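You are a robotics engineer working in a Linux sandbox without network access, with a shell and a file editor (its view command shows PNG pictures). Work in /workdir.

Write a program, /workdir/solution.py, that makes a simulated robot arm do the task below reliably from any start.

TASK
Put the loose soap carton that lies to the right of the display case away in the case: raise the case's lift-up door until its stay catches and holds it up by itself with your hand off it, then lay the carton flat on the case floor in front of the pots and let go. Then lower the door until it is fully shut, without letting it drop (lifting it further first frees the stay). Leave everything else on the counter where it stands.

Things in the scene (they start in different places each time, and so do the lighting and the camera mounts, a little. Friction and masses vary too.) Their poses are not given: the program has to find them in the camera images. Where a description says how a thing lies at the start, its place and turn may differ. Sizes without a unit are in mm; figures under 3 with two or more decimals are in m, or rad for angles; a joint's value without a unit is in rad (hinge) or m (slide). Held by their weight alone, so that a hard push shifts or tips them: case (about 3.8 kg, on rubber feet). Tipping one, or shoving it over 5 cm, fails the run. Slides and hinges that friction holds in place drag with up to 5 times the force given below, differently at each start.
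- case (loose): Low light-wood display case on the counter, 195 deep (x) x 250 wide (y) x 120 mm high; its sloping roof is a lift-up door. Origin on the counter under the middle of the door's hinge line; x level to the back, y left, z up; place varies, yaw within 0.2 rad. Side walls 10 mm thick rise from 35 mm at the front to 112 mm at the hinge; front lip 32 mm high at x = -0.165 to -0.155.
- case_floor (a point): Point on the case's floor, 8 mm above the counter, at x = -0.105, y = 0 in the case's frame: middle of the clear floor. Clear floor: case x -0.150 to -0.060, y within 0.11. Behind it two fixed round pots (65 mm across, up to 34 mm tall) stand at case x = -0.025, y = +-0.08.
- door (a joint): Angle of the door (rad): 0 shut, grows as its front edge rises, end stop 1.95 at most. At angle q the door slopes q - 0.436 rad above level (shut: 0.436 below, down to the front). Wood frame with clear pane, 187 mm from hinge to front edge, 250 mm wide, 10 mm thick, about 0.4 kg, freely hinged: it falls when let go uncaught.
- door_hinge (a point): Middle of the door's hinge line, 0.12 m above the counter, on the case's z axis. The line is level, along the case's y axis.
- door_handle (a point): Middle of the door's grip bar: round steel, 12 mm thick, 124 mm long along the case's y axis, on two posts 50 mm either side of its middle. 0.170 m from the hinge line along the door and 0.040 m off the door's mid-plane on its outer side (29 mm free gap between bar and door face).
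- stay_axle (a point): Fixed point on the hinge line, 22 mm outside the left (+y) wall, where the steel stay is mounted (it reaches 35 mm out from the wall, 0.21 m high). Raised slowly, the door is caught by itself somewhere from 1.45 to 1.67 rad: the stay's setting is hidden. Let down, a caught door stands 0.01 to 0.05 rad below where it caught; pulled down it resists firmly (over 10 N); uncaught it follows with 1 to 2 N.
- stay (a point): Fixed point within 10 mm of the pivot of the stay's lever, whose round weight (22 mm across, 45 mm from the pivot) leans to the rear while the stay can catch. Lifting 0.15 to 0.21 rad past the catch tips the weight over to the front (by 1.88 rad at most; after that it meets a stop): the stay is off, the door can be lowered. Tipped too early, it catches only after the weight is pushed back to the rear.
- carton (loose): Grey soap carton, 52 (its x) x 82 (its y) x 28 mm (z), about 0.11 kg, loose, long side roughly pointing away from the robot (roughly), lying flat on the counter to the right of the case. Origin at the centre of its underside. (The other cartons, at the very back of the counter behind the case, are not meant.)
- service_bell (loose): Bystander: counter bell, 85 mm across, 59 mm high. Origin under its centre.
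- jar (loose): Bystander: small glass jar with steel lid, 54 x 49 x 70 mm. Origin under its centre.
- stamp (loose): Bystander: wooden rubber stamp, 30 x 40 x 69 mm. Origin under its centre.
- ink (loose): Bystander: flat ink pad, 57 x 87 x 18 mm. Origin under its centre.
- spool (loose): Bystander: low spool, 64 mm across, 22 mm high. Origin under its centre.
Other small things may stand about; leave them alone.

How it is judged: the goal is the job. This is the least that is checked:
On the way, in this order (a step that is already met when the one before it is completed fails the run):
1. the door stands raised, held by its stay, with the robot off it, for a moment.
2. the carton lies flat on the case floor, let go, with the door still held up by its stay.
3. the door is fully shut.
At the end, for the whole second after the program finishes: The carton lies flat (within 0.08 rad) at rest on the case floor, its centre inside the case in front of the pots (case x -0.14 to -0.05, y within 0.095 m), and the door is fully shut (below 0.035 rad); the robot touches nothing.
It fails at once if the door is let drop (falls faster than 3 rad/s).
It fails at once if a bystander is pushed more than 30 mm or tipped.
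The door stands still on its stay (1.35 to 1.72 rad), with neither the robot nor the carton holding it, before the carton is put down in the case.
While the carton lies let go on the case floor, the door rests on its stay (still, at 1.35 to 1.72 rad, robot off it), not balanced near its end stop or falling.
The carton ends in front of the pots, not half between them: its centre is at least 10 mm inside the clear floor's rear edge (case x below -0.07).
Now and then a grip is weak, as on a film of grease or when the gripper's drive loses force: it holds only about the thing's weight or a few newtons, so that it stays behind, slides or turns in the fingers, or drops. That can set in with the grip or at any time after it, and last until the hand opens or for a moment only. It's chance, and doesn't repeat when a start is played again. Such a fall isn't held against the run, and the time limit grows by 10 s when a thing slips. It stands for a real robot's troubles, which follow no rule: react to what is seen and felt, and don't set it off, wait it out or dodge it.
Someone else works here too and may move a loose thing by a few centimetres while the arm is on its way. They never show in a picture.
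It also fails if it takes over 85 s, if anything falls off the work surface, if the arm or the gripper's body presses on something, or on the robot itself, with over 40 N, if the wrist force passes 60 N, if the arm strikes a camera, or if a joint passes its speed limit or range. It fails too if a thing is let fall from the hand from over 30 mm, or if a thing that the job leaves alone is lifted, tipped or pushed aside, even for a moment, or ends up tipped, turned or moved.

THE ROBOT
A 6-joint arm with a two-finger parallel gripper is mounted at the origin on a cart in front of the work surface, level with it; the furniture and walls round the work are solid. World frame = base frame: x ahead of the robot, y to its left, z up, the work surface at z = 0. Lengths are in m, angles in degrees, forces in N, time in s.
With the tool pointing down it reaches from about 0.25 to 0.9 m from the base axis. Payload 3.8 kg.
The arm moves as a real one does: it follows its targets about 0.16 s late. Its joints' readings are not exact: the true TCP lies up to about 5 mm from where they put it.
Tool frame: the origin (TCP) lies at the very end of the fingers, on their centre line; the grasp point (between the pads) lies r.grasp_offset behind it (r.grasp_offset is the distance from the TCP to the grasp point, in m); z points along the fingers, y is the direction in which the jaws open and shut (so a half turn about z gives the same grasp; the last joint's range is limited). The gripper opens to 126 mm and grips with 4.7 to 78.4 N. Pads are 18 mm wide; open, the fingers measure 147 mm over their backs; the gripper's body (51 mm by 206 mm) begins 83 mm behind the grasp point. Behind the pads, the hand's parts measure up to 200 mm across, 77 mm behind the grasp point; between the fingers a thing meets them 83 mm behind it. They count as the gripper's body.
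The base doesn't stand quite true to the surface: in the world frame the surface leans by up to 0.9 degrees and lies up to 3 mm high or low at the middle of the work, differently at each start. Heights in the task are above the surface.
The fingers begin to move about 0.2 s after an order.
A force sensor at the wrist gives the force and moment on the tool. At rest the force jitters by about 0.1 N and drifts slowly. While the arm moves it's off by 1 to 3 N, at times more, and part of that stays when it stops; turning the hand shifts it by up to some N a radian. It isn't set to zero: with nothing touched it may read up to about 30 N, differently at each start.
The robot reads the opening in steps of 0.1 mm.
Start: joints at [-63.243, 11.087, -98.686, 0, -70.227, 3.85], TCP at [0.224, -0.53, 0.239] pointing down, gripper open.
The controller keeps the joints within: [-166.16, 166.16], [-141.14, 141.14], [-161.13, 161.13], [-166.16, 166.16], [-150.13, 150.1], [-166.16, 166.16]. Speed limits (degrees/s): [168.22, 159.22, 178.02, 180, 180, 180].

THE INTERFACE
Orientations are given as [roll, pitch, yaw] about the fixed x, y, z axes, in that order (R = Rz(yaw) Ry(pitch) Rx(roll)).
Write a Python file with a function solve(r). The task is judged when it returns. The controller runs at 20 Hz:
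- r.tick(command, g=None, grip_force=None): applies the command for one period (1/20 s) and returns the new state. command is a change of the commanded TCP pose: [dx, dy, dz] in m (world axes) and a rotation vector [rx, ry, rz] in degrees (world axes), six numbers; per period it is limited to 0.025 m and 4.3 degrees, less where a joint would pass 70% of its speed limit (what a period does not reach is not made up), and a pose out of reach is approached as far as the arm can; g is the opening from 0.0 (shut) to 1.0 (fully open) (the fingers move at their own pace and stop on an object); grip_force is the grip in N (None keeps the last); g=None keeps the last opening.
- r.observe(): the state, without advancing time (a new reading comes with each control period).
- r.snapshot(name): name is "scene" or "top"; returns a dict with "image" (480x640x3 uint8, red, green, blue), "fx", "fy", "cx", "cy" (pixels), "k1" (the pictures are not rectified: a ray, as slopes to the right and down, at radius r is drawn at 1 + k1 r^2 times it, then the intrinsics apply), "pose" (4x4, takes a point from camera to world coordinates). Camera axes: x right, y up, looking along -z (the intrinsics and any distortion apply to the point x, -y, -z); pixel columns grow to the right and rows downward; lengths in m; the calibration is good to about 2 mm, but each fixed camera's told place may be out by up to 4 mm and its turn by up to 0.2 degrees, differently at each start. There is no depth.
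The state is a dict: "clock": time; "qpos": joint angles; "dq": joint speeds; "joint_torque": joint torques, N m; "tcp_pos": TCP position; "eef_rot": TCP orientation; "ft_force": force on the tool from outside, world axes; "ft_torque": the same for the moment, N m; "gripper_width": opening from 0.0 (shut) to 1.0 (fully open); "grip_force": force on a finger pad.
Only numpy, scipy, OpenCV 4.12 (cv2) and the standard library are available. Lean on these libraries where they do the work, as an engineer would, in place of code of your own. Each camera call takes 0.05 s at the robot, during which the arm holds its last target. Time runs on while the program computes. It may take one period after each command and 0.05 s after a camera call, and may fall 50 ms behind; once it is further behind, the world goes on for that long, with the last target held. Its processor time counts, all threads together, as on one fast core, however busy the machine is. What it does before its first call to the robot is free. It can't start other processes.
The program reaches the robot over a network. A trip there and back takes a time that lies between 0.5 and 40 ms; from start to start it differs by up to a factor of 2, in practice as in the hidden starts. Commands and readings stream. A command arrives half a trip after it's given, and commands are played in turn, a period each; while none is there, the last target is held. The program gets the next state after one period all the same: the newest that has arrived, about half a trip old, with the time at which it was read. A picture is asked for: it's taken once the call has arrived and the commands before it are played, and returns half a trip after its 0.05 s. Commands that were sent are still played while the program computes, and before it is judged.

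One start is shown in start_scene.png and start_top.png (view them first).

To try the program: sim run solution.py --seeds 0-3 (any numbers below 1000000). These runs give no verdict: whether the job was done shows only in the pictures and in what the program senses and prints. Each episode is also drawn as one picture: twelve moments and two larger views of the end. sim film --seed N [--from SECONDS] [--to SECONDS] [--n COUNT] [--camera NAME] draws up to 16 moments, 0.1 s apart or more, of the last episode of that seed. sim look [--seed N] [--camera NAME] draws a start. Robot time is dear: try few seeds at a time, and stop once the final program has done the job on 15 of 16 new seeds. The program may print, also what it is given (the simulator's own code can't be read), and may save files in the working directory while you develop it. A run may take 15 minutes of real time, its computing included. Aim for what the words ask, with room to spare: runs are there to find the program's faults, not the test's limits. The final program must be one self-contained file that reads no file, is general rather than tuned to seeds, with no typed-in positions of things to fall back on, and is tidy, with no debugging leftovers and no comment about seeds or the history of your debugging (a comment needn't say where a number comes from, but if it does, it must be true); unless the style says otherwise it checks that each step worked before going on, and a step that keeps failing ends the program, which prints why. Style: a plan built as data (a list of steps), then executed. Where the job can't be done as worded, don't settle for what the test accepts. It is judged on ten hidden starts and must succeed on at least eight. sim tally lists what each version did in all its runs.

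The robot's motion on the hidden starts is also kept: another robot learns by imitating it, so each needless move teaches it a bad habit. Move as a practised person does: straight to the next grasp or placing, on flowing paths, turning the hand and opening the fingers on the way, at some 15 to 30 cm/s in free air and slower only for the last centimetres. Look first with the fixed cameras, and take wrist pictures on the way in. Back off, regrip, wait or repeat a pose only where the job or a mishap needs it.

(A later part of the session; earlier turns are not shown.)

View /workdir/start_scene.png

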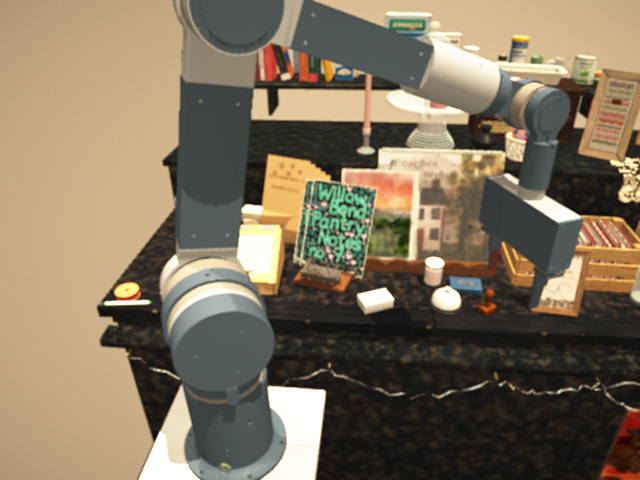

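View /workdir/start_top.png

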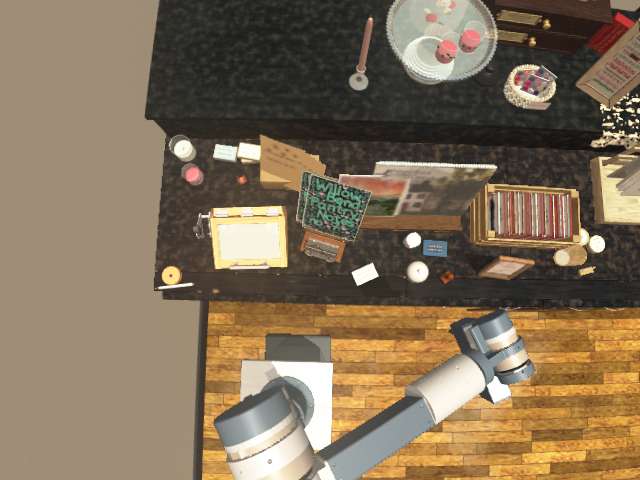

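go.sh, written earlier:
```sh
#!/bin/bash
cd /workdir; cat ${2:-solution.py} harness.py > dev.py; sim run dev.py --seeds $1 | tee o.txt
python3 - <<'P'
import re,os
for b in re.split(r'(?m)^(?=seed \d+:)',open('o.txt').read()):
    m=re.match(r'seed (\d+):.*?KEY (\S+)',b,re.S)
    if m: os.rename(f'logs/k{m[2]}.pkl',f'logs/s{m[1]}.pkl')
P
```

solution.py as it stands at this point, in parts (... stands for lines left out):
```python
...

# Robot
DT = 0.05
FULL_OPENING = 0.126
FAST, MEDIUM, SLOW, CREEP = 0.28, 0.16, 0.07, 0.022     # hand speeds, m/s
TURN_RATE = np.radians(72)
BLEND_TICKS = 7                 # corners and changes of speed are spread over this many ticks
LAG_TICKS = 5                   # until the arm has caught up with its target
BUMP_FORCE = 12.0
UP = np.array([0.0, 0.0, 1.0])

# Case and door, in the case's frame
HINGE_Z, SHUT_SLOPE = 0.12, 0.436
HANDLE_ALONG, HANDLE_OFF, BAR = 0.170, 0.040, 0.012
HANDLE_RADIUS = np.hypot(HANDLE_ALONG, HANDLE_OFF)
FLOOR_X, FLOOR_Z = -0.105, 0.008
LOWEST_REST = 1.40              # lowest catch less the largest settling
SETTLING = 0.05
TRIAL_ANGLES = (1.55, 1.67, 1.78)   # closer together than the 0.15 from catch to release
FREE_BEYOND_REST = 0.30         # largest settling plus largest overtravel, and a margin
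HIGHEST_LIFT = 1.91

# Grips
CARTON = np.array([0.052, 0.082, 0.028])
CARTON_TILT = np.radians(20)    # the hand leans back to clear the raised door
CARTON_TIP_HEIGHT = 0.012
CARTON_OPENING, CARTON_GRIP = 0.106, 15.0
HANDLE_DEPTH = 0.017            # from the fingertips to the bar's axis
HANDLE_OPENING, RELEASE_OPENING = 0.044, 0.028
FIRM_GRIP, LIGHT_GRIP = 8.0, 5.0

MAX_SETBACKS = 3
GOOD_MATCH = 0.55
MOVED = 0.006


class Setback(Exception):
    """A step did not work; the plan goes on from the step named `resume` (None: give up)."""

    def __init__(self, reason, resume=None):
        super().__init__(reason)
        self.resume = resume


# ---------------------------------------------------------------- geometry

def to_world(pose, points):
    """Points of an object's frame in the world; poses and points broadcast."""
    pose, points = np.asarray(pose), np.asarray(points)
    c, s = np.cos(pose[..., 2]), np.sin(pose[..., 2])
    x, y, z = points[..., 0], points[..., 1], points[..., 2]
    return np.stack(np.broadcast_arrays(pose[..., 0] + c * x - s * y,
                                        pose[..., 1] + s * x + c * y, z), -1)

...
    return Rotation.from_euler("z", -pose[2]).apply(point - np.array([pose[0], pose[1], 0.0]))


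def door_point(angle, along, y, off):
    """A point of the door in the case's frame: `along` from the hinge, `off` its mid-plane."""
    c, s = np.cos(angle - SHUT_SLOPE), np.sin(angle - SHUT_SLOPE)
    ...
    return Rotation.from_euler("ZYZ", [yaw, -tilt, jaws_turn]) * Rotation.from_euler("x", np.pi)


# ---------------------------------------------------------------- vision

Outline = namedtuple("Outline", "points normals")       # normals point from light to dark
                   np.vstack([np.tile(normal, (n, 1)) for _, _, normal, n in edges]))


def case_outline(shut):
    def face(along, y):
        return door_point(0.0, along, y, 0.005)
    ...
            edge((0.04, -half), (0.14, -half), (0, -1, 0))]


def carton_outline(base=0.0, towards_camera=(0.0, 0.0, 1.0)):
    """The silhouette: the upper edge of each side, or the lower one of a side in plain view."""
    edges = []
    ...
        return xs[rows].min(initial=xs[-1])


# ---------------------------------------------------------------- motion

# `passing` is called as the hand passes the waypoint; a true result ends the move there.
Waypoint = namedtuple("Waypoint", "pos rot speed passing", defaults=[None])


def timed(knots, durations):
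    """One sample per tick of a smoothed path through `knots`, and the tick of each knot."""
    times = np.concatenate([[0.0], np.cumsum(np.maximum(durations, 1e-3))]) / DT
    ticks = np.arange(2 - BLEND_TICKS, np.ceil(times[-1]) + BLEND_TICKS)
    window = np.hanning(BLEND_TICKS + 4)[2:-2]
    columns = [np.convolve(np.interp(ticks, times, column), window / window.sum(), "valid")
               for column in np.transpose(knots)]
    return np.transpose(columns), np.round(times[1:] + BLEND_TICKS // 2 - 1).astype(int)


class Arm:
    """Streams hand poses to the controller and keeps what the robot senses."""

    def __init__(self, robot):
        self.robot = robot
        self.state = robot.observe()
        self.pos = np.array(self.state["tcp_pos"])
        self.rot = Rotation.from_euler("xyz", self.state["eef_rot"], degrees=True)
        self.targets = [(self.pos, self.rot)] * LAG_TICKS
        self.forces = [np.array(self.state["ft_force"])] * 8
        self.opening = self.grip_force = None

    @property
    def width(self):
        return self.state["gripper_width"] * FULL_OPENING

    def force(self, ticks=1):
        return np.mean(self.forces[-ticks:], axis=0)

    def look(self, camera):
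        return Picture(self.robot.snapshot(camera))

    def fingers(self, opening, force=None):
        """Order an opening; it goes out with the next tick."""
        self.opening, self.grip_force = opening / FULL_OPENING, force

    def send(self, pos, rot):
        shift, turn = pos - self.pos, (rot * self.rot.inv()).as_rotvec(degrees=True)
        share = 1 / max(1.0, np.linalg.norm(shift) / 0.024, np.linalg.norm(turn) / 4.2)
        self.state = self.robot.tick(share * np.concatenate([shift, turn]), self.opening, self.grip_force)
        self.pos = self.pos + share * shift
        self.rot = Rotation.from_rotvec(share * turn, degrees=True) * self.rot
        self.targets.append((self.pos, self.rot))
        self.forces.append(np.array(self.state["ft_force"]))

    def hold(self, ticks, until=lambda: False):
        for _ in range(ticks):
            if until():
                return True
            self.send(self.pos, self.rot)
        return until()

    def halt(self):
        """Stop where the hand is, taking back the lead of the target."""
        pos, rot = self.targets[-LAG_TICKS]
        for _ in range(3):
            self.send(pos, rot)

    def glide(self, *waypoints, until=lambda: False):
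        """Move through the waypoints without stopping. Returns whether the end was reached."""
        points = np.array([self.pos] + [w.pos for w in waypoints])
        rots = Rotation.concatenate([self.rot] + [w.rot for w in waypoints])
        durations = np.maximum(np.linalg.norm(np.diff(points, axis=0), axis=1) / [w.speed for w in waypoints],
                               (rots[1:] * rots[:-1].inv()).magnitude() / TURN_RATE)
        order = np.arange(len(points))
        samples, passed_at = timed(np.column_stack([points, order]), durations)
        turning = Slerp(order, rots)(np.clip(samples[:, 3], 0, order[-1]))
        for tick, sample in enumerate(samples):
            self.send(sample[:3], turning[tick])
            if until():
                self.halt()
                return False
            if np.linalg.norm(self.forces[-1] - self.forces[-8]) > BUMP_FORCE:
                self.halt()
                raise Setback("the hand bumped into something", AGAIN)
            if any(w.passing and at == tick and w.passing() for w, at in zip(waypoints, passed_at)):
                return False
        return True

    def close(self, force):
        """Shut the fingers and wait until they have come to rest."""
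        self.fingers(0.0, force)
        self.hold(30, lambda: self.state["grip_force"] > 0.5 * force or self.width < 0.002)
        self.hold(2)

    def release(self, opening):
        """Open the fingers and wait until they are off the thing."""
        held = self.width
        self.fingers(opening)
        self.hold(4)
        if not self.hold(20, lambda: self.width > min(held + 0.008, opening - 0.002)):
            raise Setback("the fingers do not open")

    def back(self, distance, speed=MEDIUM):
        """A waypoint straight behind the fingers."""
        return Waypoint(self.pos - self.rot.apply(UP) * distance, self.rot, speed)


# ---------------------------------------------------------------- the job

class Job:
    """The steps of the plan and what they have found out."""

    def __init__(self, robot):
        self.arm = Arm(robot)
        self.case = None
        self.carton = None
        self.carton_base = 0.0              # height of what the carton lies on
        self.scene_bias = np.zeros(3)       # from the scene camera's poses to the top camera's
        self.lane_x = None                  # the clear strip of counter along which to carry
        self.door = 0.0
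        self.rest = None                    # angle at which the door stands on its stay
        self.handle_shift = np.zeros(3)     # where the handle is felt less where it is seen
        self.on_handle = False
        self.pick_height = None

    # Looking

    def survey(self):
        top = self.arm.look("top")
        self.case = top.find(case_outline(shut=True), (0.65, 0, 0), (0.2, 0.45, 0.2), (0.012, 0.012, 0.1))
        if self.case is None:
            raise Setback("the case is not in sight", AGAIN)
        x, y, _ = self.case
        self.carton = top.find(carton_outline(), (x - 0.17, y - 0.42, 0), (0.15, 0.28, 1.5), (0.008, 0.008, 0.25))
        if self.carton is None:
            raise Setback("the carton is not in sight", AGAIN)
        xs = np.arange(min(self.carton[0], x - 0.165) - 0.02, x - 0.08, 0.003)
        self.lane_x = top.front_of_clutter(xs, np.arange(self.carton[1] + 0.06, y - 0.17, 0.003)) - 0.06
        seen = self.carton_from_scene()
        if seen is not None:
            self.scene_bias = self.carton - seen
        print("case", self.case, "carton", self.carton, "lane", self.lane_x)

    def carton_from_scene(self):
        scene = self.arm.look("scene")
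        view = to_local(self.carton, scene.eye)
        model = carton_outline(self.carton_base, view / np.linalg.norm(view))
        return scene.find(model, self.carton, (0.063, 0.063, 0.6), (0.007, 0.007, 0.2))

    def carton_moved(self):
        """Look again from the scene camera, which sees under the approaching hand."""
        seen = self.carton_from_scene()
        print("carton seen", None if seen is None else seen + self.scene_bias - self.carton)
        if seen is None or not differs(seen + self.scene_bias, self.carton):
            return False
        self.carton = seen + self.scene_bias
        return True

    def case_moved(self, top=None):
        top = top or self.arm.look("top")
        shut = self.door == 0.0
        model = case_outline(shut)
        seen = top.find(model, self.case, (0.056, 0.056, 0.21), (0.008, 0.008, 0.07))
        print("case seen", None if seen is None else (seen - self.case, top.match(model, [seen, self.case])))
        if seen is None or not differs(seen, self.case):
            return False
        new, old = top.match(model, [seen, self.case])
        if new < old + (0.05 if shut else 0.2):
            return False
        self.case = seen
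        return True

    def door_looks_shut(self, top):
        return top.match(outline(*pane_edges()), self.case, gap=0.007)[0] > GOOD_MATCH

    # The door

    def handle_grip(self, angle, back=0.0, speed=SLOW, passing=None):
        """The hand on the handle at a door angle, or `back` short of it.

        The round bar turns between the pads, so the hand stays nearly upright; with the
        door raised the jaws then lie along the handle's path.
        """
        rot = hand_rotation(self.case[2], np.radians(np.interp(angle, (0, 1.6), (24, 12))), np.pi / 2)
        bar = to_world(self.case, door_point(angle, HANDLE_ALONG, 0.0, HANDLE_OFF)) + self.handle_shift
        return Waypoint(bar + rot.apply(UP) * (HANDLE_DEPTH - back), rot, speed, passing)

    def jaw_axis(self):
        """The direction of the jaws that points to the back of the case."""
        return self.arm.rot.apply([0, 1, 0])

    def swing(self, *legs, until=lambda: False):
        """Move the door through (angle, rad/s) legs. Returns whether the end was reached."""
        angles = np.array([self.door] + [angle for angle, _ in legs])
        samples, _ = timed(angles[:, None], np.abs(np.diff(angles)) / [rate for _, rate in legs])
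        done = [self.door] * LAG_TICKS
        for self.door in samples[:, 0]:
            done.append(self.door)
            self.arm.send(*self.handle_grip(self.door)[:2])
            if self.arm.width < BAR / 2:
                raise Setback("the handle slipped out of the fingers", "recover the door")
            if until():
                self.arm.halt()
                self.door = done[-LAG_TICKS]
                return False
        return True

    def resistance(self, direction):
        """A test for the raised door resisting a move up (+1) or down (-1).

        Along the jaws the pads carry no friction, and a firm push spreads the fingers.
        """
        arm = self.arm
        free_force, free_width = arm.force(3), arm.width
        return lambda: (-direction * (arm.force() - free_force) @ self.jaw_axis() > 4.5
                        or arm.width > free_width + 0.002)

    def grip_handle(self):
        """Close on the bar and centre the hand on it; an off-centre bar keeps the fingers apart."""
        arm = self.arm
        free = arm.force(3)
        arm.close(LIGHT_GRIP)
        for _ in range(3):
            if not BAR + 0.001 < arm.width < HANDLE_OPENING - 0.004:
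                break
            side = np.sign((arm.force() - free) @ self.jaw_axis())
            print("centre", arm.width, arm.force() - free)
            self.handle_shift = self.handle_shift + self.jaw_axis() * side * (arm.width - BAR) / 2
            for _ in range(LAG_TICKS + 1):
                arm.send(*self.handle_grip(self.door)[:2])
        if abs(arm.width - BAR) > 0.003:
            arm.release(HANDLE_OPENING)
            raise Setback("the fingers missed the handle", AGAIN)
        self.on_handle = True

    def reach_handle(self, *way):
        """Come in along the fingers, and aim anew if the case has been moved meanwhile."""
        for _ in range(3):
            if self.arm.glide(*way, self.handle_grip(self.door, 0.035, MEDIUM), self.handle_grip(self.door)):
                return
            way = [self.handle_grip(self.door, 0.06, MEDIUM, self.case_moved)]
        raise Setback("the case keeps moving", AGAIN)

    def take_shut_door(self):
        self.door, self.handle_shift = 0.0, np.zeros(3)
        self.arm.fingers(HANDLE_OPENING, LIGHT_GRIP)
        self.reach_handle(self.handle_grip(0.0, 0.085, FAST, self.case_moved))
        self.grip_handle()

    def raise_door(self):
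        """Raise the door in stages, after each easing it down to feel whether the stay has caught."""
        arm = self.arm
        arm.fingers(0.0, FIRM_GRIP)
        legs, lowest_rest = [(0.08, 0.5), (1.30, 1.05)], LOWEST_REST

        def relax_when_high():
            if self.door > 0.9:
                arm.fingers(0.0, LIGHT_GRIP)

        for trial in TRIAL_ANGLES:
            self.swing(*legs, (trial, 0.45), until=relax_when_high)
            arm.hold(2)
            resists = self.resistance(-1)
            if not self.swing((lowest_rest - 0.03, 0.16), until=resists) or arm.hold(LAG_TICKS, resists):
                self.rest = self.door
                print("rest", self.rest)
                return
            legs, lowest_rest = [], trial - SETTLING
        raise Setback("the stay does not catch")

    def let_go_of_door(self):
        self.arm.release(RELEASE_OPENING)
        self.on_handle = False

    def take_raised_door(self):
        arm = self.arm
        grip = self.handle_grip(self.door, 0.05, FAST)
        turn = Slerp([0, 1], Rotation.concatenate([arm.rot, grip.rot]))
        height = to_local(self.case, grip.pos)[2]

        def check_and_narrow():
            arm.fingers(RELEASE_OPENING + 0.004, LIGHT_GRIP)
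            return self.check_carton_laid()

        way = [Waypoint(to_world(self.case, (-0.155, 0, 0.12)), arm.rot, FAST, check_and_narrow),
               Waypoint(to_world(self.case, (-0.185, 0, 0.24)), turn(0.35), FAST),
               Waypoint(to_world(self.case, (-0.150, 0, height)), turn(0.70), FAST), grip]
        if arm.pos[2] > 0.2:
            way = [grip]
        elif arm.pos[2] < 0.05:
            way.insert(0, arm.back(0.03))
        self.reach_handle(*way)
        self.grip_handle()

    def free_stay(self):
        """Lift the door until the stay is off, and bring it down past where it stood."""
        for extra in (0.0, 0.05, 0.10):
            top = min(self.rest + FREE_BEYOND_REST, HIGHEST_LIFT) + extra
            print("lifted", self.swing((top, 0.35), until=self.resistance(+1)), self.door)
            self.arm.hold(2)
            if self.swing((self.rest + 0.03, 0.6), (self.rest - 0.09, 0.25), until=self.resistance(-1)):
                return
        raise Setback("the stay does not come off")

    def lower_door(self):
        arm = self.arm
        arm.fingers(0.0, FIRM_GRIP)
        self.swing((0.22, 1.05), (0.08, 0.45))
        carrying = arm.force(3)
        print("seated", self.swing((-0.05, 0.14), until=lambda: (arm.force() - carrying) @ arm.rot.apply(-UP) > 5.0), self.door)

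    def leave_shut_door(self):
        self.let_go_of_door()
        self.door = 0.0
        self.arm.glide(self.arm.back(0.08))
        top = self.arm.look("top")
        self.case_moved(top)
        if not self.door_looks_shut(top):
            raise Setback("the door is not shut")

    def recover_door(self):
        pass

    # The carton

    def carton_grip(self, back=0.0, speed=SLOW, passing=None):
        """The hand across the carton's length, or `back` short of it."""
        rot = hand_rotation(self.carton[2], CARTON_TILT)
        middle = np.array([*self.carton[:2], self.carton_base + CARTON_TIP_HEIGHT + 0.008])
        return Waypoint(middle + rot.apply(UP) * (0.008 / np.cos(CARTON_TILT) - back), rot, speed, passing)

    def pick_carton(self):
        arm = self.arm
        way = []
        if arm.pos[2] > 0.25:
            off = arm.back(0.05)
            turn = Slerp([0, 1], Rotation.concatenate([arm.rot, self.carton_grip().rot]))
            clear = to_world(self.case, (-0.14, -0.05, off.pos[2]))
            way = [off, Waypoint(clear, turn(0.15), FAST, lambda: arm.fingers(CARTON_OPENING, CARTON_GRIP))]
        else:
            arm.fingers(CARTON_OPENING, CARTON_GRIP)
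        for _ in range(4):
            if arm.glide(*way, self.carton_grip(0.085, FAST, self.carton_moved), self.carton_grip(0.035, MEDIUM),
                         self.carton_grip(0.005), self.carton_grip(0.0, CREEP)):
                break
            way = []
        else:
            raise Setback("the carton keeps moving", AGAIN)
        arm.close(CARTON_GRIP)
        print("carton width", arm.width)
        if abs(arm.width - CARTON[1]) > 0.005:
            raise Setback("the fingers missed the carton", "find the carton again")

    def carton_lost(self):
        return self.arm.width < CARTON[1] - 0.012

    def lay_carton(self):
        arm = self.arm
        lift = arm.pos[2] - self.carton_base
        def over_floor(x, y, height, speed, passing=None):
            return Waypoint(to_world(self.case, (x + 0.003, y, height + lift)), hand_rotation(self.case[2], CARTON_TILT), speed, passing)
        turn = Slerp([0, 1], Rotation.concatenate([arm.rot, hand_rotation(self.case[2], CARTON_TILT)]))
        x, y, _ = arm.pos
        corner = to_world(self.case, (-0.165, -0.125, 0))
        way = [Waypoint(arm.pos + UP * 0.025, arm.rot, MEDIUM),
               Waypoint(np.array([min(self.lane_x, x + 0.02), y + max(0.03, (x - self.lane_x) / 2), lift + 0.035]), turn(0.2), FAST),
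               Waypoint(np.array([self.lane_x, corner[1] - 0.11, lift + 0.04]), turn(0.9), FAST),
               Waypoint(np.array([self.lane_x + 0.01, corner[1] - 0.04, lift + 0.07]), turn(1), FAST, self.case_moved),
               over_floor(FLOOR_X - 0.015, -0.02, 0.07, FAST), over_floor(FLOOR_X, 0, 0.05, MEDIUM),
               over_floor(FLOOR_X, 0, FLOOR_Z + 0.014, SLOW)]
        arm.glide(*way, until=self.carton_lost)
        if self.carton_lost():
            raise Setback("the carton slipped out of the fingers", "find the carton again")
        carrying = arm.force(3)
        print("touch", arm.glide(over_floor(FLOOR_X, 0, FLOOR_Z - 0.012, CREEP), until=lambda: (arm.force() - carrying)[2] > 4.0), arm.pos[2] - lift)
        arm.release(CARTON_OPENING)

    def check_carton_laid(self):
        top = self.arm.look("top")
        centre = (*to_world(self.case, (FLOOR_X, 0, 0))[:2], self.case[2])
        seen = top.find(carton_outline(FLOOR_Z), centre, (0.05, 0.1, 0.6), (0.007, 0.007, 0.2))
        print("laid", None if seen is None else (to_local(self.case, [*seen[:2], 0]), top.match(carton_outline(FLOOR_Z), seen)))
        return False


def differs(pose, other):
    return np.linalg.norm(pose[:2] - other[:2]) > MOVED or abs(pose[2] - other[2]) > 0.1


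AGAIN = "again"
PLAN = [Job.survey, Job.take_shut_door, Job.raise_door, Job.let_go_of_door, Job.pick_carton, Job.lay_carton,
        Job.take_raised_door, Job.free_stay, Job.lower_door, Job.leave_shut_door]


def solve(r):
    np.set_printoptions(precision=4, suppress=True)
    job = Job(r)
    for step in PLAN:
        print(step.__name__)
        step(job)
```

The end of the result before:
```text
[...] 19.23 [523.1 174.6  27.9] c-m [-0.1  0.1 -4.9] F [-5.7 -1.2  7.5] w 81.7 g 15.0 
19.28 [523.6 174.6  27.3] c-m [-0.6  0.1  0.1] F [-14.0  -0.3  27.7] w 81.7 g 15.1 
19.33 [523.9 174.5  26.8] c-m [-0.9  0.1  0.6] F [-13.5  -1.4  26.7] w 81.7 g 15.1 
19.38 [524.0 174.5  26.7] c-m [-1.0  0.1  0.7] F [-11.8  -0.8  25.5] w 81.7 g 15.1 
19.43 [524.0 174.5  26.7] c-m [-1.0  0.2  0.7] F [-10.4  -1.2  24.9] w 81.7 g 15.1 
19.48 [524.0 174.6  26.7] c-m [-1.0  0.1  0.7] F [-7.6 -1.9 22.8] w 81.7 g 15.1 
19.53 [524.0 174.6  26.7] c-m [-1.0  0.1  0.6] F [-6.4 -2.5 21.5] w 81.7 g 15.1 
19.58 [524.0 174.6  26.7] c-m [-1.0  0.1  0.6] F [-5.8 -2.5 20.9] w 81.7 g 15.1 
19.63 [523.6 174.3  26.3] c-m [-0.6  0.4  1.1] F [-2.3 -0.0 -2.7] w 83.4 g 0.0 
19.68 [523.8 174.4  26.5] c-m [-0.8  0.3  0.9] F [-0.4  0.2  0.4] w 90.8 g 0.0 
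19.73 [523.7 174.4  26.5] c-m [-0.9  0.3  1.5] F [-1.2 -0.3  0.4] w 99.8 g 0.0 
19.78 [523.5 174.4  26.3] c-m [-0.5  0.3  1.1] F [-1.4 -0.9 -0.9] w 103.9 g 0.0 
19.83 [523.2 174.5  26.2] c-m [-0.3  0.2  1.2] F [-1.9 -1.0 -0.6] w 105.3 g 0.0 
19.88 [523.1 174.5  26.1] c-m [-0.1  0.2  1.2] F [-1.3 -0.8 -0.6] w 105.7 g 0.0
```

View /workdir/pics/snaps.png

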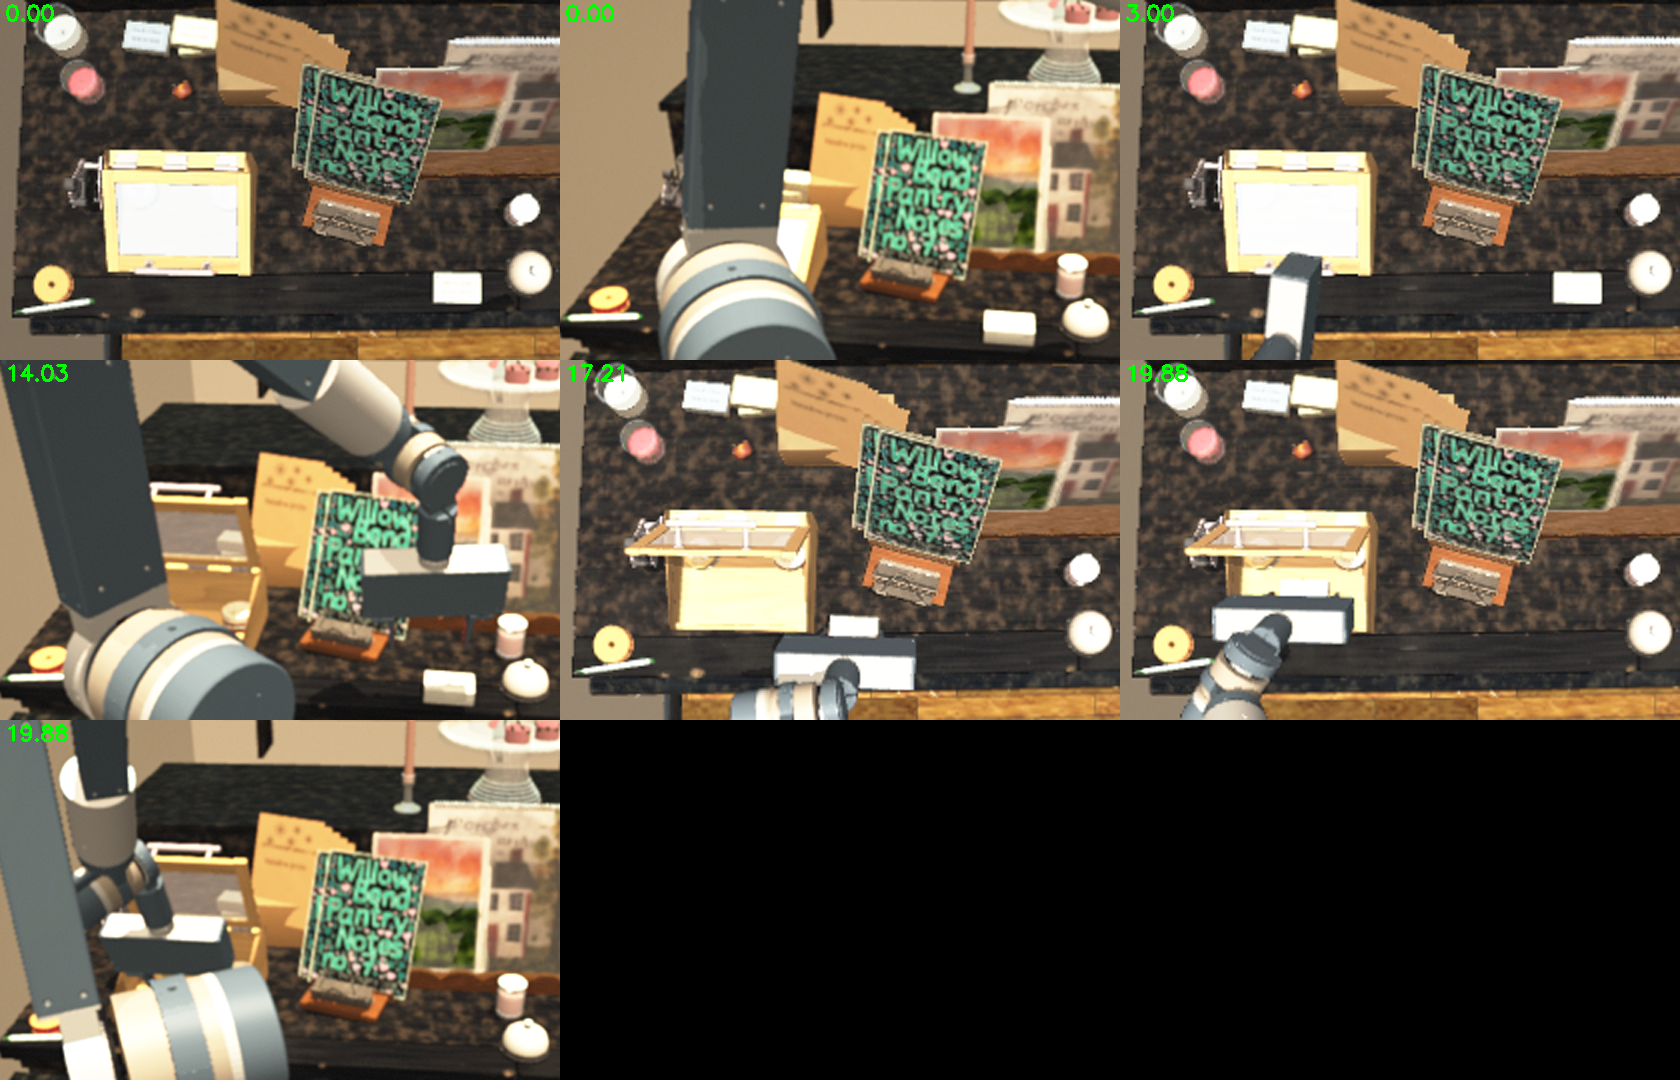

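```bash
cd /workdir; python3 - <<'E'
s=open('solution.py').read()
head=s[:s.index('# ---------------------------------------------------------------- motion')]
a=head.index('# Robot');b=head.index('# ---------------------------------------------------------------- geometry')
head=head[:a]+'''# Robot
DT = 0.05
FULL_OPENING = 0.126
FAST, MEDIUM, SLOW, CREEP = 0.28, 0.16, 0.07, 0.022     # hand speeds, m/s
TURN_RATE = np.radians(72)
BLEND_TICKS = 7                 # corners and changes of speed are spread over this many ticks
LAG_TICKS = 5                   # by how much the sensed hand trails its target
TOUCH_FORCE, BUMP_FORCE = 4.5, 12.0
UP = np.array([0.0, 0.0, 1.0])

# Case and door, in the case's frame
HINGE_Z, SHUT_SLOPE = 0.12, 0.436
HANDLE_ALONG, HANDLE_OFF, BAR = 0.170, 0.040, 0.012
FRONT_X, HALF_WIDTH = -0.165, 0.125
FLOOR_X, FLOOR_Z = -0.105, 0.008

# Stay
LOWEST_CATCH, MOST_SETTLING, MOST_OVERTRAVEL = 1.45, 0.05, 0.21
TRIAL_ANGLES = (1.55, 1.68, 1.80)       # closer together than the 0.15 from catch to release
HIGHEST_LIFT = 1.91

# Grips
CARTON = np.array([0.052, 0.082, 0.028])
CARTON_TILT = np.radians(20)    # the hand leans back to clear the raised door
CARTON_TIP_HEIGHT = 0.012
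CARTON_OPENING, CARTON_GRIP = 0.106, 10.0
HANDLE_OPENING, RAISED_OPENING = 0.044, 0.030
HANDLE_GRIP = 5.0               # light, so that the fingers yield before the case does

GOOD_MATCH = 0.55
MAX_SETBACKS = 4


class Setback(Exception):
    """A step did not work, but the plan can go on after `remedy`, or by repeating the step.

    A remedy is a method of Job that returns the step at which to go on.
    """

    def __init__(self, reason, remedy=None):
        super().__init__(reason)
        self.remedy = remedy


class GiveUp(Exception):
    """The job cannot be finished."""


'''+head[b:]
head=head.replace('''def door_point(''','''def differs(pose, other):
    return np.linalg.norm(pose[:2] - other[:2]) > 0.006 or abs(pose[2] - other[2]) > 0.1


def door_point(''').replace('''# ---------------------------------------------------------------- vision''','''def part_turn(start, end, share):
    return Slerp([0, 1], Rotation.concatenate([start, end]))(share)


# ---------------------------------------------------------------- vision''')
a=head.index('def case_outline');b=head.index('def carton_outline')
head=head[:a]+'''def door_edge(start, end, normal, count):
    """An edge on the shut door's outer face, between two (along, y) points."""
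    return door_point(0.0, *start, 0.005), door_point(0.0, *end, 0.005), normal, count


PANE_EDGES = [door_edge((0.029, -0.09), (0.029, 0.09), (1, 0, 0), 6),
              door_edge((0.154, -0.09), (0.154, 0.09), (-1, 0, 0), 6),
              door_edge((0.04, 0.102), (0.14, 0.102), (0, 1, 0), 6),
              door_edge((0.04, -0.102), (0.14, -0.102), (0, -1, 0), 6)]


def case_outline(shut):
    edges = [((0.028, -0.105, 0.112), (0.028, 0.105, 0.112), (1, 0, 0), 10)]
    for side in (-1, 1):
        y, out = HALF_WIDTH * side, (0, side, 0)
        if shut:
            edges += [door_edge((0.02, y), (0.175, y), out, 8),
                      door_edge((0.187, 0.08 * side), (0.187, 0.115 * side), (-1, 0, 0), 4)]
        else:
            edges += [((-0.155, y, 0.04), (-0.08, y, 0.075), out, 8),
                      ((FRONT_X, 0.02 * side, 0.032), (FRONT_X, 0.11 * side, 0.032), (-1, 0, 0), 5)]
    return outline(*edges, *(PANE_EDGES if shut else []))


'''+head[b:]
open('solution.py','w').write(head+'''# ---------------------------------------------------------------- motion

# `passing` is called as the hand passes the waypoint; a true result ends the move there.
Waypoint = namedtuple("Waypoint", "pos rot speed passing", defaults=[None])


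def never():
    return False


def timed(knots, durations):
    """One sample per tick of a smoothed path through `knots`, and the tick of each later knot."""
    times = np.concatenate([[0.0], np.cumsum(np.maximum(durations, 1e-3))]) / DT
    ticks = np.arange(2 - BLEND_TICKS, np.ceil(times[-1]) + BLEND_TICKS)
    window = np.hanning(BLEND_TICKS + 4)[2:-2]
    columns = [np.convolve(np.interp(ticks, times, column), window / window.sum(), "valid")
               for column in np.transpose(knots)]
    return np.transpose(columns), np.round(times[1:] + BLEND_TICKS // 2 - 1).astype(int)


class Arm:
    """Streams hand poses to the controller and keeps what the robot senses."""

    def __init__(self, robot):
        self.robot = robot
        self.state = robot.observe()
        self.pos = np.array(self.state["tcp_pos"])
        self.rot = Rotation.from_euler("xyz", self.state["eef_rot"], degrees=True)
        self.targets = [(self.pos, self.rot)] * LAG_TICKS
        self.forces = [np.array(self.state["ft_force"])]
        self.opening = self.grip_force = None

    @property
    def width(self):
        return self.state["gripper_width"] * FULL_OPENING

    def force(self, ticks=1):
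        return np.mean(self.forces[-ticks:], axis=0)

    def force_rise(self):
        """The change of force over the last few ticks, which is free of the sensor's drift."""
        return self.forces[-1] - np.mean(self.forces[-8:][:4], axis=0)

    def look(self, camera):
        return Picture(self.robot.snapshot(camera))

    def fingers(self, opening, force=None):
        """Order an opening; it goes out with the next tick."""
        self.opening, self.grip_force = opening / FULL_OPENING, force

    def send(self, pos, rot):
        shift, turn = pos - self.pos, (rot * self.rot.inv()).as_rotvec(degrees=True)
        share = 1 / max(1.0, np.linalg.norm(shift) / 0.024, np.linalg.norm(turn) / 4.2)
        self.state = self.robot.tick(share * np.concatenate([shift, turn]), self.opening, self.grip_force)
        self.pos = self.pos + share * shift
        self.rot = Rotation.from_rotvec(share * turn, degrees=True) * self.rot
        self.targets.append((self.pos, self.rot))
        self.forces.append(np.array(self.state["ft_force"]))

    def hold(self, ticks, until=never):
        for _ in range(ticks):
            if until():
                return True
            self.send(self.pos, self.rot)
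        return until()

    def halt(self):
        """Stop where the hand is, by taking back the lead of the target."""
        pos, rot = self.targets[-LAG_TICKS]
        for _ in range(3):
            self.send(pos, rot)

    def glide(self, *waypoints, until=never):
        """Move through the waypoints without stopping. Returns whether the end was reached."""
        points = np.array([self.pos] + [w.pos for w in waypoints])
        rots = Rotation.concatenate([self.rot] + [w.rot for w in waypoints])
        lengths = np.linalg.norm(np.diff(points, axis=0), axis=1)
        durations = np.maximum(lengths / [w.speed for w in waypoints],
                               (rots[1:] * rots[:-1].inv()).magnitude() / TURN_RATE)
        order = np.arange(len(points))
        samples, passed_at = timed(np.column_stack([points, order]), durations)
        turning = Slerp(order, rots)(np.clip(samples[:, 3], 0, order[-1]))
        for tick, sample in enumerate(samples):
            self.send(sample[:3], turning[tick])
            if until():
                self.halt()
                return False
            # During the first ticks, the force of the last contact is still fading.
            if tick > 2 * LAG_TICKS and np.linalg.norm(self.force_rise()) > BUMP_FORCE:
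                self.halt()
                raise Setback("the hand bumped into something")
            if any(w.passing and at == tick and w.passing() for w, at in zip(waypoints, passed_at)):
                return False
        return True

    def close(self, force):
        """Shut the fingers and wait until they have come to rest."""
        self.fingers(0.0, force)
        self.hold(30, lambda: self.state["grip_force"] > 0.5 * force or self.width < 0.002)
        self.hold(2)

    def release(self, opening):
        """Open the fingers and wait until they are off the thing."""
        clear = min(self.width + 0.006, opening - 0.002)
        self.fingers(opening)
        if not self.hold(40, lambda: self.width > clear):
            raise GiveUp("the fingers do not open")

    def back(self, distance, speed=MEDIUM):
        """A waypoint straight behind the fingers."""
        return Waypoint(self.pos - self.rot.apply(UP) * distance, self.rot, speed)


# ---------------------------------------------------------------- the job

class Job:
    """The steps of the plan, their remedies, and what they have found out."""

    def __init__(self, robot):
        self.arm = Arm(robot)
        self.case = None
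        self.carton = None
        self.scene_bias = np.zeros(3)       # from the scene camera's poses to the top camera's
        self.lane_x = None                  # the clear strip of counter along which to carry
        self.door = 0.0                     # the door's angle
        self.rest = None                    # the angle at which the door stands on its stay
        self.handle_shift = np.zeros(3)     # from where the handle is seen to where it is felt

    # Looking

    def survey(self):
        top = self.arm.look("top")
        self.case = top.find(case_outline(shut=True), (0.65, 0, 0), (0.2, 0.45, 0.2), (0.012, 0.012, 0.1))
        if self.case is None:
            raise Setback("the case is not in sight")
        self.carton = self.carton_on_counter(top, left_end=-HALF_WIDTH)
        if self.carton is None:
            raise Setback("the carton is not in sight")
        x, y, _ = self.case
        xs = np.arange(min(self.carton[0], x + FRONT_X) - 0.02, x - 0.08, 0.003)
        ys = np.arange(min(self.carton[1] + 0.06, y - 0.2), y - 0.17, 0.003)
        self.lane_x = top.front_of_clutter(xs, ys) - 0.06
        seen = self.carton_from_scene()
        if seen is not None:
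            self.scene_bias = self.carton - seen
        print("case", self.case, "carton", self.carton, "lane", self.lane_x)  #DBG

    def carton_on_counter(self, top, left_end):
        """Search in front of the hinge line, from `left_end` (relative to the case) to the right."""
        x, y, _ = self.case
        half = (0.7 + left_end) / 2
        return top.find(carton_outline(), (x - 0.17, y + left_end - half, 0), (0.15, half, 1.5),
                        (0.008, 0.008, 0.25))

    def carton_in_case(self, top):
        centre = (*to_world(self.case, (FLOOR_X, 0, 0))[:2], self.case[2])
        return top.find(carton_outline(FLOOR_Z), centre, (0.049, 0.077, 0.6), (0.007, 0.007, 0.2))

    def carton_from_scene(self):
        scene = self.arm.look("scene")
        view = to_local(self.carton, scene.eye)
        model = carton_outline(0.0, view / np.linalg.norm(view))
        return scene.find(model, self.carton, (0.063, 0.063, 0.6), (0.007, 0.007, 0.2))

    def carton_moved(self):
        """Look again with the scene camera, which sees under the approaching hand."""
        seen = self.carton_from_scene()
        print("carton seen", None if seen is None else seen + self.scene_bias - self.carton)  #DBG
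        if seen is None:
            raise Setback("the carton is no longer where it was", Job.find_carton)
        if not differs(seen + self.scene_bias, self.carton):
            return False
        self.carton = seen + self.scene_bias
        return True

    def case_moved(self, top=None):
        top = top or self.arm.look("top")
        shut = self.door == 0.0
        model = case_outline(shut)
        seen = top.find(model, self.case, (0.056, 0.056, 0.21), (0.008, 0.008, 0.07))
        print("case seen", None if seen is None else (seen - self.case, top.match(model, [seen, self.case])))  #DBG
        if seen is None or not differs(seen, self.case):
            return False
        # The open case has fewer clear edges, so it takes more to believe in a move.
        new, old = top.match(model, [seen, self.case])
        if new < old + (0.05 if shut else 0.3):
            return False
        self.case = seen
        return True

    def door_looks_shut(self, top):
        print("pane", top.match(outline(*PANE_EDGES), self.case, gap=0.007))  #DBG
        return top.match(outline(*PANE_EDGES), self.case, gap=0.007)[0] > GOOD_MATCH

    def over_case(self, point):
        x, y, _ = to_local(self.case, np.array([*point[:2], 0.0]))
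        return x > FRONT_X and abs(y) < HALF_WIDTH

    def well_placed(self, carton):
        x, y, _ = to_local(self.case, np.array([*carton[:2], 0.0]))
        return -0.133 < x < -0.078 and abs(y) < 0.08

    # The door

    def handle_grip(self, angle, back=0.0, speed=SLOW, passing=None):
        """The hand on the handle at a door angle, or `back` short of it.

        The round bar turns between the pads, so the hand stays nearly upright; with the
        door raised the jaws then lie along the handle's path. The depth of the grip allows
        for the bar rolling towards the fingertips as the door rises.
        """
        tilt = np.radians(np.interp(angle, (0, 1.6), (24, 12)))
        depth = np.interp(angle, (0, 0.8), (0.019, 0.016))
        rot = hand_rotation(self.case[2], tilt, np.pi / 2)
        bar = to_world(self.case, door_point(angle, HANDLE_ALONG, 0.0, HANDLE_OFF)) + self.handle_shift
        return Waypoint(bar + rot.apply(UP) * (depth - back), rot, speed, passing)

    def follow_handle(self):
        grip = self.handle_grip(self.door)
        self.arm.send(grip.pos, grip.rot)

    def jaw_axis(self):
        """The direction of the jaws that points to the back of the case."""
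        return self.arm.rot.apply([0, 1, 0])

    def swing(self, *legs, until=never):
        """Move the door through (angle, rad/s) legs. Returns whether the end was reached."""
        angles = np.array([self.door] + [angle for angle, _ in legs])
        samples, _ = timed(angles[:, None], np.abs(np.diff(angles)) / [rate for _, rate in legs])
        sent = [self.door] * LAG_TICKS
        for angle in samples[:, 0]:
            self.door = angle
            sent.append(angle)
            self.follow_handle()
            if self.arm.width < BAR - 0.003:
                self.arm.halt()
                raise Setback("the handle slipped out of the fingers", Job.find_door)
            if until():
                self.door = sent[-LAG_TICKS]
                self.follow_handle()
                return False
        return True

    def resistance(self, direction):
        """A test for the raised door resisting a move up (+1) or down (-1).

        Along the jaws the pads carry no friction, and a firm push spreads the fingers.
        """
        arm = self.arm
        free_force, free_width = arm.force(3), max(arm.width, BAR)
        return lambda: (-direction * (arm.force() - free_force) @ self.jaw_axis() > TOUCH_FORCE
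                        or arm.width > free_width + 0.002)

    def take_handle(self, *way):
        """Come in along the fingers, close on the bar and centre the hand on it."""
        arm = self.arm
        for _ in range(3):
            if arm.glide(*way, self.handle_grip(self.door, 0.035, MEDIUM), self.handle_grip(self.door)):
                break
            way = [self.handle_grip(self.door, 0.06, MEDIUM, self.case_moved)]
        else:
            raise Setback("the case keeps moving")
        free, opening = arm.force(3), arm.width
        arm.close(HANDLE_GRIP)
        # An off-centre bar stops one finger early and so keeps both apart.
        for _ in range(3):
            if not BAR + 0.002 < arm.width < opening - 0.002:
                break
            side = np.sign((arm.force() - free) @ self.jaw_axis())
            print("centre", arm.width, arm.force() - free)  #DBG
            self.handle_shift = self.handle_shift + self.jaw_axis() * side * (arm.width - BAR) / 2
            for _ in range(LAG_TICKS + 2):
                self.follow_handle()
        if abs(arm.width - BAR) > 0.003:
            arm.release(opening)
            raise Setback("the fingers missed the handle")

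    def take_shut_door(self):
        self.door, self.handle_shift = 0.0, np.zeros(3)
        self.arm.fingers(HANDLE_OPENING, HANDLE_GRIP)
        self.take_handle(self.handle_grip(0.0, 0.085, FAST, self.case_moved))

    def raise_door(self):
        """Raise the door in stages, after each easing it down to feel whether the stay has caught."""
        legs, lowest_catch = [(0.08, 0.5), (1.30, 1.05)], LOWEST_CATCH - 0.02
        for trial in TRIAL_ANGLES:
            self.swing(*legs, (trial, 0.45))
            resists = self.resistance(-1)
            below_rest = lowest_catch - MOST_SETTLING - 0.035
            if not self.swing((below_rest, 0.16), until=resists) or self.arm.hold(3, resists):
                self.rest = self.door = self.door + 0.012     # takes the pull off the stay
                self.follow_handle()
                print("rest", self.rest)  #DBG
                return
            legs, lowest_catch = [], trial
        self.lower_door()
        self.leave_shut_door()
        raise GiveUp("the stay does not catch; the door has been shut again")

    def let_go_of_door(self):
        self.arm.release(RAISED_OPENING)

    def take_raised_door(self):
        """Rise in front of the door, checking the carton and turning the hand on the way."""
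        arm = self.arm
        above = self.handle_grip(self.door, 0.05, FAST)

        def check():
            arm.fingers(RAISED_OPENING, HANDLE_GRIP)
            top = arm.look("top")
            seen = self.carton_in_case(top)
            print("laid", None if seen is None else (to_local(self.case, [*seen[:2], 0]), seen[2] - self.case[2], top.match(carton_outline(FLOOR_Z), seen)))  #DBG
            if seen is None or not self.well_placed(seen):
                raise Setback("the carton is not seen in its place", Job.find_carton)

        def in_front(x, z, share, passing=None):
            return Waypoint(to_world(self.case, (x, 0, z)), part_turn(arm.rot, above.rot, share), FAST, passing)

        if arm.pos[2] > 0.25:
            way = []
        else:
            way = [in_front(-0.185, 0.24, 0.35), in_front(-0.150, above.pos[2], 0.70)]
        if self.over_case(arm.pos) and arm.pos[2] < 0.1:
            way = [arm.back(0.03), in_front(-0.150, 0.14, 0.0, check), *way]
        else:
            arm.fingers(RAISED_OPENING, HANDLE_GRIP)
        self.take_handle(*way, above._replace(passing=self.case_moved if not way else None))

    def free_stay(self):
        """Lift the door until the stay is off, and ease it down past where it stood."""
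        highest = min(self.rest + MOST_SETTLING + MOST_OVERTRAVEL + 0.03, HIGHEST_LIFT)
        for extra in (0.0, 0.04, 0.08):
            ok = self.swing((highest + extra, 0.35), until=self.resistance(+1))
            print("lifted", ok, self.door)  #DBG
            self.swing((self.rest + 0.08, 0.6))
            if self.swing((self.rest - 0.09, 0.25), until=self.resistance(-1)):
                return
        self.let_go_of_door()
        self.arm.glide(self.arm.back(0.06))
        raise GiveUp("the stay does not come off")

    def lower_door(self):
        """Lower the door until it is felt to sit on the case."""
        arm = self.arm

        def seated():
            return self.door < 0.06 and arm.force_rise() @ arm.rot.apply(-UP) > TOUCH_FORCE

        ok = self.swing((0.30, 1.05), (0.06, 0.5), (-0.06, 0.16), until=seated)
        print("seated", not ok, self.door)  #DBG

    def leave_shut_door(self):
        self.arm.release(RAISED_OPENING)
        self.arm.glide(self.arm.back(0.08))
        if not self.sees_door_shut():
            raise GiveUp("the door is not seen to be shut")

    def sees_door_shut(self):
        self.door = 0.0
        top = self.arm.look("top")
        self.case_moved(top)
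        return self.door_looks_shut(top)

    def find_door(self):
        """Remedy for a lost handle: get clear of the door and see where it has ended up."""
        self.arm.fingers(RAISED_OPENING)
        self.arm.glide(self.arm.back(0.06))
        carton_is_in = self.well_placed(self.carton)
        if self.sees_door_shut():
            return None if carton_is_in else Job.take_shut_door
        if self.rest is None:
            raise GiveUp("the door is lost at an unknown angle")
        self.door = self.rest
        return Job.take_raised_door

    # The carton

    def carton_base(self):
        return FLOOR_Z if self.over_case(self.carton) else 0.0

    def carton_grip(self, back=0.0, speed=SLOW, passing=None):
        """The hand across the carton's length, its axis through the middle of the pads' contact."""
        rot = hand_rotation(self.carton[2], CARTON_TILT)
        contact = np.array([*self.carton[:2], self.carton_base() + CARTON_TIP_HEIGHT + 0.008])
        return Waypoint(contact + rot.apply(UP) * (0.008 / np.cos(CARTON_TILT) - back), rot, speed, passing)

    def pick_carton(self):
        arm = self.arm

        def open_fingers():
            arm.fingers(CARTON_OPENING, CARTON_GRIP)

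        if arm.pos[2] > 0.25:
            off = arm.back(0.05)
            way = [off, Waypoint(to_world(self.case, (-0.14, -0.05, off.pos[2])),
                                 part_turn(arm.rot, self.carton_grip().rot, 0.15), FAST, open_fingers)]
        else:
            way = []
            open_fingers()
        # The scene camera sees only the counter well to the right of the case.
        look = self.carton_moved if self.carton[1] < self.case[1] - 0.28 else None
        way.append(self.carton_grip(0.085, FAST, look))
        for _ in range(4):
            if arm.glide(*way, self.carton_grip(0.035, MEDIUM), self.carton_grip(0.005),
                         self.carton_grip(0.0, CREEP)):
                break
            way = [self.carton_grip(0.06, MEDIUM, look)]
        else:
            raise Setback("the carton keeps moving")
        arm.close(CARTON_GRIP)
        print("carton width", arm.width)  #DBG
        if abs(arm.width - CARTON[1]) > 0.006:
            raise Setback("the fingers missed the carton", Job.find_carton)

    def lay_carton(self):
        """Carry the carton low along the clear lane, over the case's corner and down until it touches."""
        arm = self.arm
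        tip_height = CARTON_TIP_HEIGHT
        square = hand_rotation(self.case[2], CARTON_TILT)

        def above_floor(x, y, height, speed):
            return Waypoint(to_world(self.case, (FLOOR_X + x, y, FLOOR_Z + height + tip_height)), square, speed)

        def in_lane(x, y, height, share, passing=None):
            return Waypoint(np.array([x, y, height + tip_height]), part_turn(arm.rot, square, share), FAST, passing)

        def check_case():
            top = arm.look("top")
            if self.door_looks_shut(top):
                raise GiveUp("the door has not stayed up")
            return self.case_moved(top)

        def lost():
            return arm.width < CARTON[1] - 0.012

        def touched():
            return self.over_case(arm.pos) and arm.pos[2] < 0.055 and arm.force_rise()[2] > TOUCH_FORCE

        x, y, _ = arm.pos
        wall_y = to_world(self.case, (FRONT_X, -HALF_WIDTH, 0))[1]
        lane = [in_lane(min(self.lane_x, x + 0.02), y + max(0.03, (x - self.lane_x) / 2), 0.035, 0.2),
                in_lane(self.lane_x, wall_y - 0.12, 0.04, 0.9),
                in_lane(self.lane_x + 0.01, wall_y - 0.05, 0.07, 1.0, check_case)]
        way = [w for w in lane if w.pos[1] > y] if y < wall_y - 0.15 else []
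        way.insert(0, Waypoint(arm.pos + UP * (0.025 if way else 0.06), arm.rot, MEDIUM))
        for _ in range(2):
            known = self.case
            arm.glide(*way, above_floor(-0.015, -0.02, 0.062, FAST), above_floor(0, 0, 0.042, MEDIUM),
                      above_floor(0, 0, 0.014, SLOW), above_floor(0, 0, -0.012, CREEP),
                      until=lambda: lost() or (known is self.case and descending() and touched()))
            if self.case is known:
                break
            way = []
        print("touch", arm.pos[2] - tip_height - FLOOR_Z)  #DBG
        if lost():
            raise Setback("the carton slipped out of the fingers", Job.find_carton)
        arm.release(CARTON_OPENING)
        self.carton = np.array([*arm.pos[:2], self.case[2]])

    def find_carton(self):
        """Remedy for a lost carton: draw back out of the top camera's view and look for it."""
        arm = self.arm
        arm.release(CARTON_OPENING)
        clear = arm.back(max(0.0, 0.11 - arm.pos[2]))
        arm.glide(clear, Waypoint(np.array([self.lane_x - 0.09, arm.pos[1], 0.18]), arm.rot, FAST))
        arm.hold(LAG_TICKS)
        top = arm.look("top")
        self.case_moved(top)
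        self.carton = self.carton_in_case(top)
        if self.carton is None:
            self.carton = self.carton_on_counter(top, left_end=HALF_WIDTH)
        if self.carton is None:
            raise GiveUp("the carton cannot be found")
        print("found", self.carton)  #DBG
        return Job.take_raised_door if self.well_placed(self.carton) else Job.pick_carton


PLAN = [
    Job.survey,
    Job.take_shut_door,
    Job.raise_door,
    Job.let_go_of_door,
    Job.pick_carton,
    Job.lay_carton,
    Job.take_raised_door,
    Job.free_stay,
    Job.lower_door,
    Job.leave_shut_door,
]


def execute(plan, job):
    """Run the steps in turn; after a setback go on where its remedy says (None: all is done)."""
    setbacks = Counter()
    todo = list(plan)
    while todo:
        step = todo.pop(0)
        print(step.__name__)  #DBG
        try:
            step(job)
        except Setback as setback:
            print(f"{step.__name__}: {setback}")
            setbacks[step] += 1
            if setbacks[step] >= MAX_SETBACKS:
                raise GiveUp(f"{step.__name__} keeps failing") from setback
            resume = setback.remedy(job) if setback.remedy else step
            todo = plan[plan.index(resume):] if resume else []


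def solve(r):
    np.set_printoptions(precision=4, suppress=True)  #DBG
    try:
        execute(PLAN, Job(r))
    except (GiveUp, Setback) as reason:
        print(f"Stopped: {reason}.")
    else:
        print("Done: the carton is in the case and the door is shut.")
''')
s=open('solution.py').read()
s=s.replace('''            return self.over_case(arm.pos) and arm.pos[2] < 0.055 and arm.force_rise()[2] > TOUCH_FORCE''','''            sinking = arm.pos[2] < min(0.055, arm.targets[-2][0][2])
            return sinking and arm.force_rise()[2] > TOUCH_FORCE''').replace("lost() or (known is self.case and descending() and touched()))","lost() or touched())")
s=s.replace("        tip_height = CARTON_TIP_HEIGHT\n","").replace("tip_height","CARTON_TIP_HEIGHT")
open('solution.py','w').write(s)
E
cp solution.py work.py; sed -i 's/solution.py/work.py/' go.sh; ./go.sh 0-2
```

```text
seed 0: ran (29.4 s, 0.05 s of it while the program computed)
  peaks (forces smoothed over 0.04 s; joint_speed as a share of its limit): {'wrist_N': 18.65, 'joint_speed': 0.47}
  printed:
    [0.00] survey
    [0.00] case [0.6519 0.1284 0.0224] carton [ 0.4318 -0.3405  0.0943] lane 0.44782288706776935
    [0.00] take_shut_door
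    [2.83] case seen (array([0., 0., 0.]), array([0.9054, 0.9054], dtype=float32))
    [4.46] raise_door
    [10.46] rest 1.6039999999999992
    [10.46] let_go_of_door
    [10.76] pick_carton
    [13.36] carton seen [ 0.0002  0.0005 -0.0105]
    [15.08] carton width 0.08179613189600506
    [15.08] lay_carton
    [16.48] pane [0.0917]
    [16.48] case seen (array([0.0007, 0.0008, 0.0045]), array([0.8555, 0.8562], dtype=float32))
    [18.56] touch 0.004080203600376409
    [18.86] take_raised_door
    [19.51] laid (array([-0.0993, -0.0003,  0.    ]), np.float64(-0.0054646649073713804), array([0.9413], dtype=float32))
    [22.09] free_stay
    [22.54] lifted False 1.6263962399855845
    [24.04] lifted False 1.6208267413208388
    [25.69] lifted False 1.6188962399855837
    [27.94] Stopped: the stay does not come off.
    KEY 33.7550
seed 1: ran (29.22 s, 0.07 s of it while the program computed)
  peaks (forces smoothed over 0.04 s; joint_speed as a share of its limit): {'wrist_N': 17.39, 'joint_speed': 0.46}
  printed:
    [0.00] survey
    [0.00] case [0.6451 0.2194 0.1797] carton [ 0.4563 -0.2599 -0.4259] lane 0.44226631420262513
    [0.00] take_shut_door
    [3.05] case seen (array([0.0002, 0.    , 0.0002]), array([0.9391, 0.9417], dtype=float32))
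    [4.62] raise_door
    [7.77] rest 1.4819999999999993
    [7.77] let_go_of_door
    [8.07] pick_carton
    [10.52] carton seen [-0.0004 -0.0001  0.0034]
    [12.23] carton width 0.08179613189600506
    [12.23] lay_carton
    [13.58] pane [0.027]
    [13.58] case seen (array([-0.0008, -0.0014,  0.0015]), array([0.8422, 0.8056], dtype=float32))
    [15.90] touch -0.0006285494828298099
    [16.20] take_raised_door
    [16.90] laid (array([-0.1048,  0.0031,  0.    ]), np.float64(-0.0039728235315393545), array([0.8952], dtype=float32))
    [19.42] free_stay
    [19.82] lifted False 1.4938267413208397
    [21.32] lifted False 1.4918962399855837
    [23.17] lifted False 1.5919999999999983
    [24.52] lower_door
    [26.62] seated True 0.031199999999999794
    [26.62] leave_shut_door
    [27.72] case seen (array([-0.0015,  0.0003, -0.0018]), array([0.8157, 0.7997], dtype=float32))
    [27.72] pane [0.8091]
    [27.72] Done: the carton is in the case and the door is shut.
    KEY 34.9345
seed 2: stopped at 12.88 s: the force at the wrist passed 60 N (12.88 s, 0.06 s of it while the program computed)
  peaks (forces smoothed over 0.04 s; joint_speed as a share of its limit): {'wrist_N': 66.02, 'joint_speed': 0.33}; upsets: ['case was moved 19 mm at 3.5 s']
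  printed:
    [0.00] survey
    [0.00] case [0.6616 0.1435 0.0887] carton [ 0.4595 -0.2808 -0.2384] lane 0.48152093165918036
    [0.00] take_shut_door
    [2.83] case seen (array([0., 0., 0.]), array([0.9376, 0.9376], dtype=float32))
    [4.30] centre 0.03193944197844008 [12.3153 -8.1653 -1.5495]
    [4.65] raise_door
    [7.55] rest 1.5219999999999996
    [7.55] let_go_of_door
    [7.85] pick_carton
    [10.25] carton seen [-0.     -0.0001  0.0111]
    [11.97] carton width 0.08179613189600506
    [11.97] lay_carton
seed 0 drawn, picture: /workdir/pics/film_23_0.png
seed 1 drawn, picture: /workdir/pics/film_23_1.png
seed 2 drawn, picture: /workdir/pics/film_23_2.png
3 run
```

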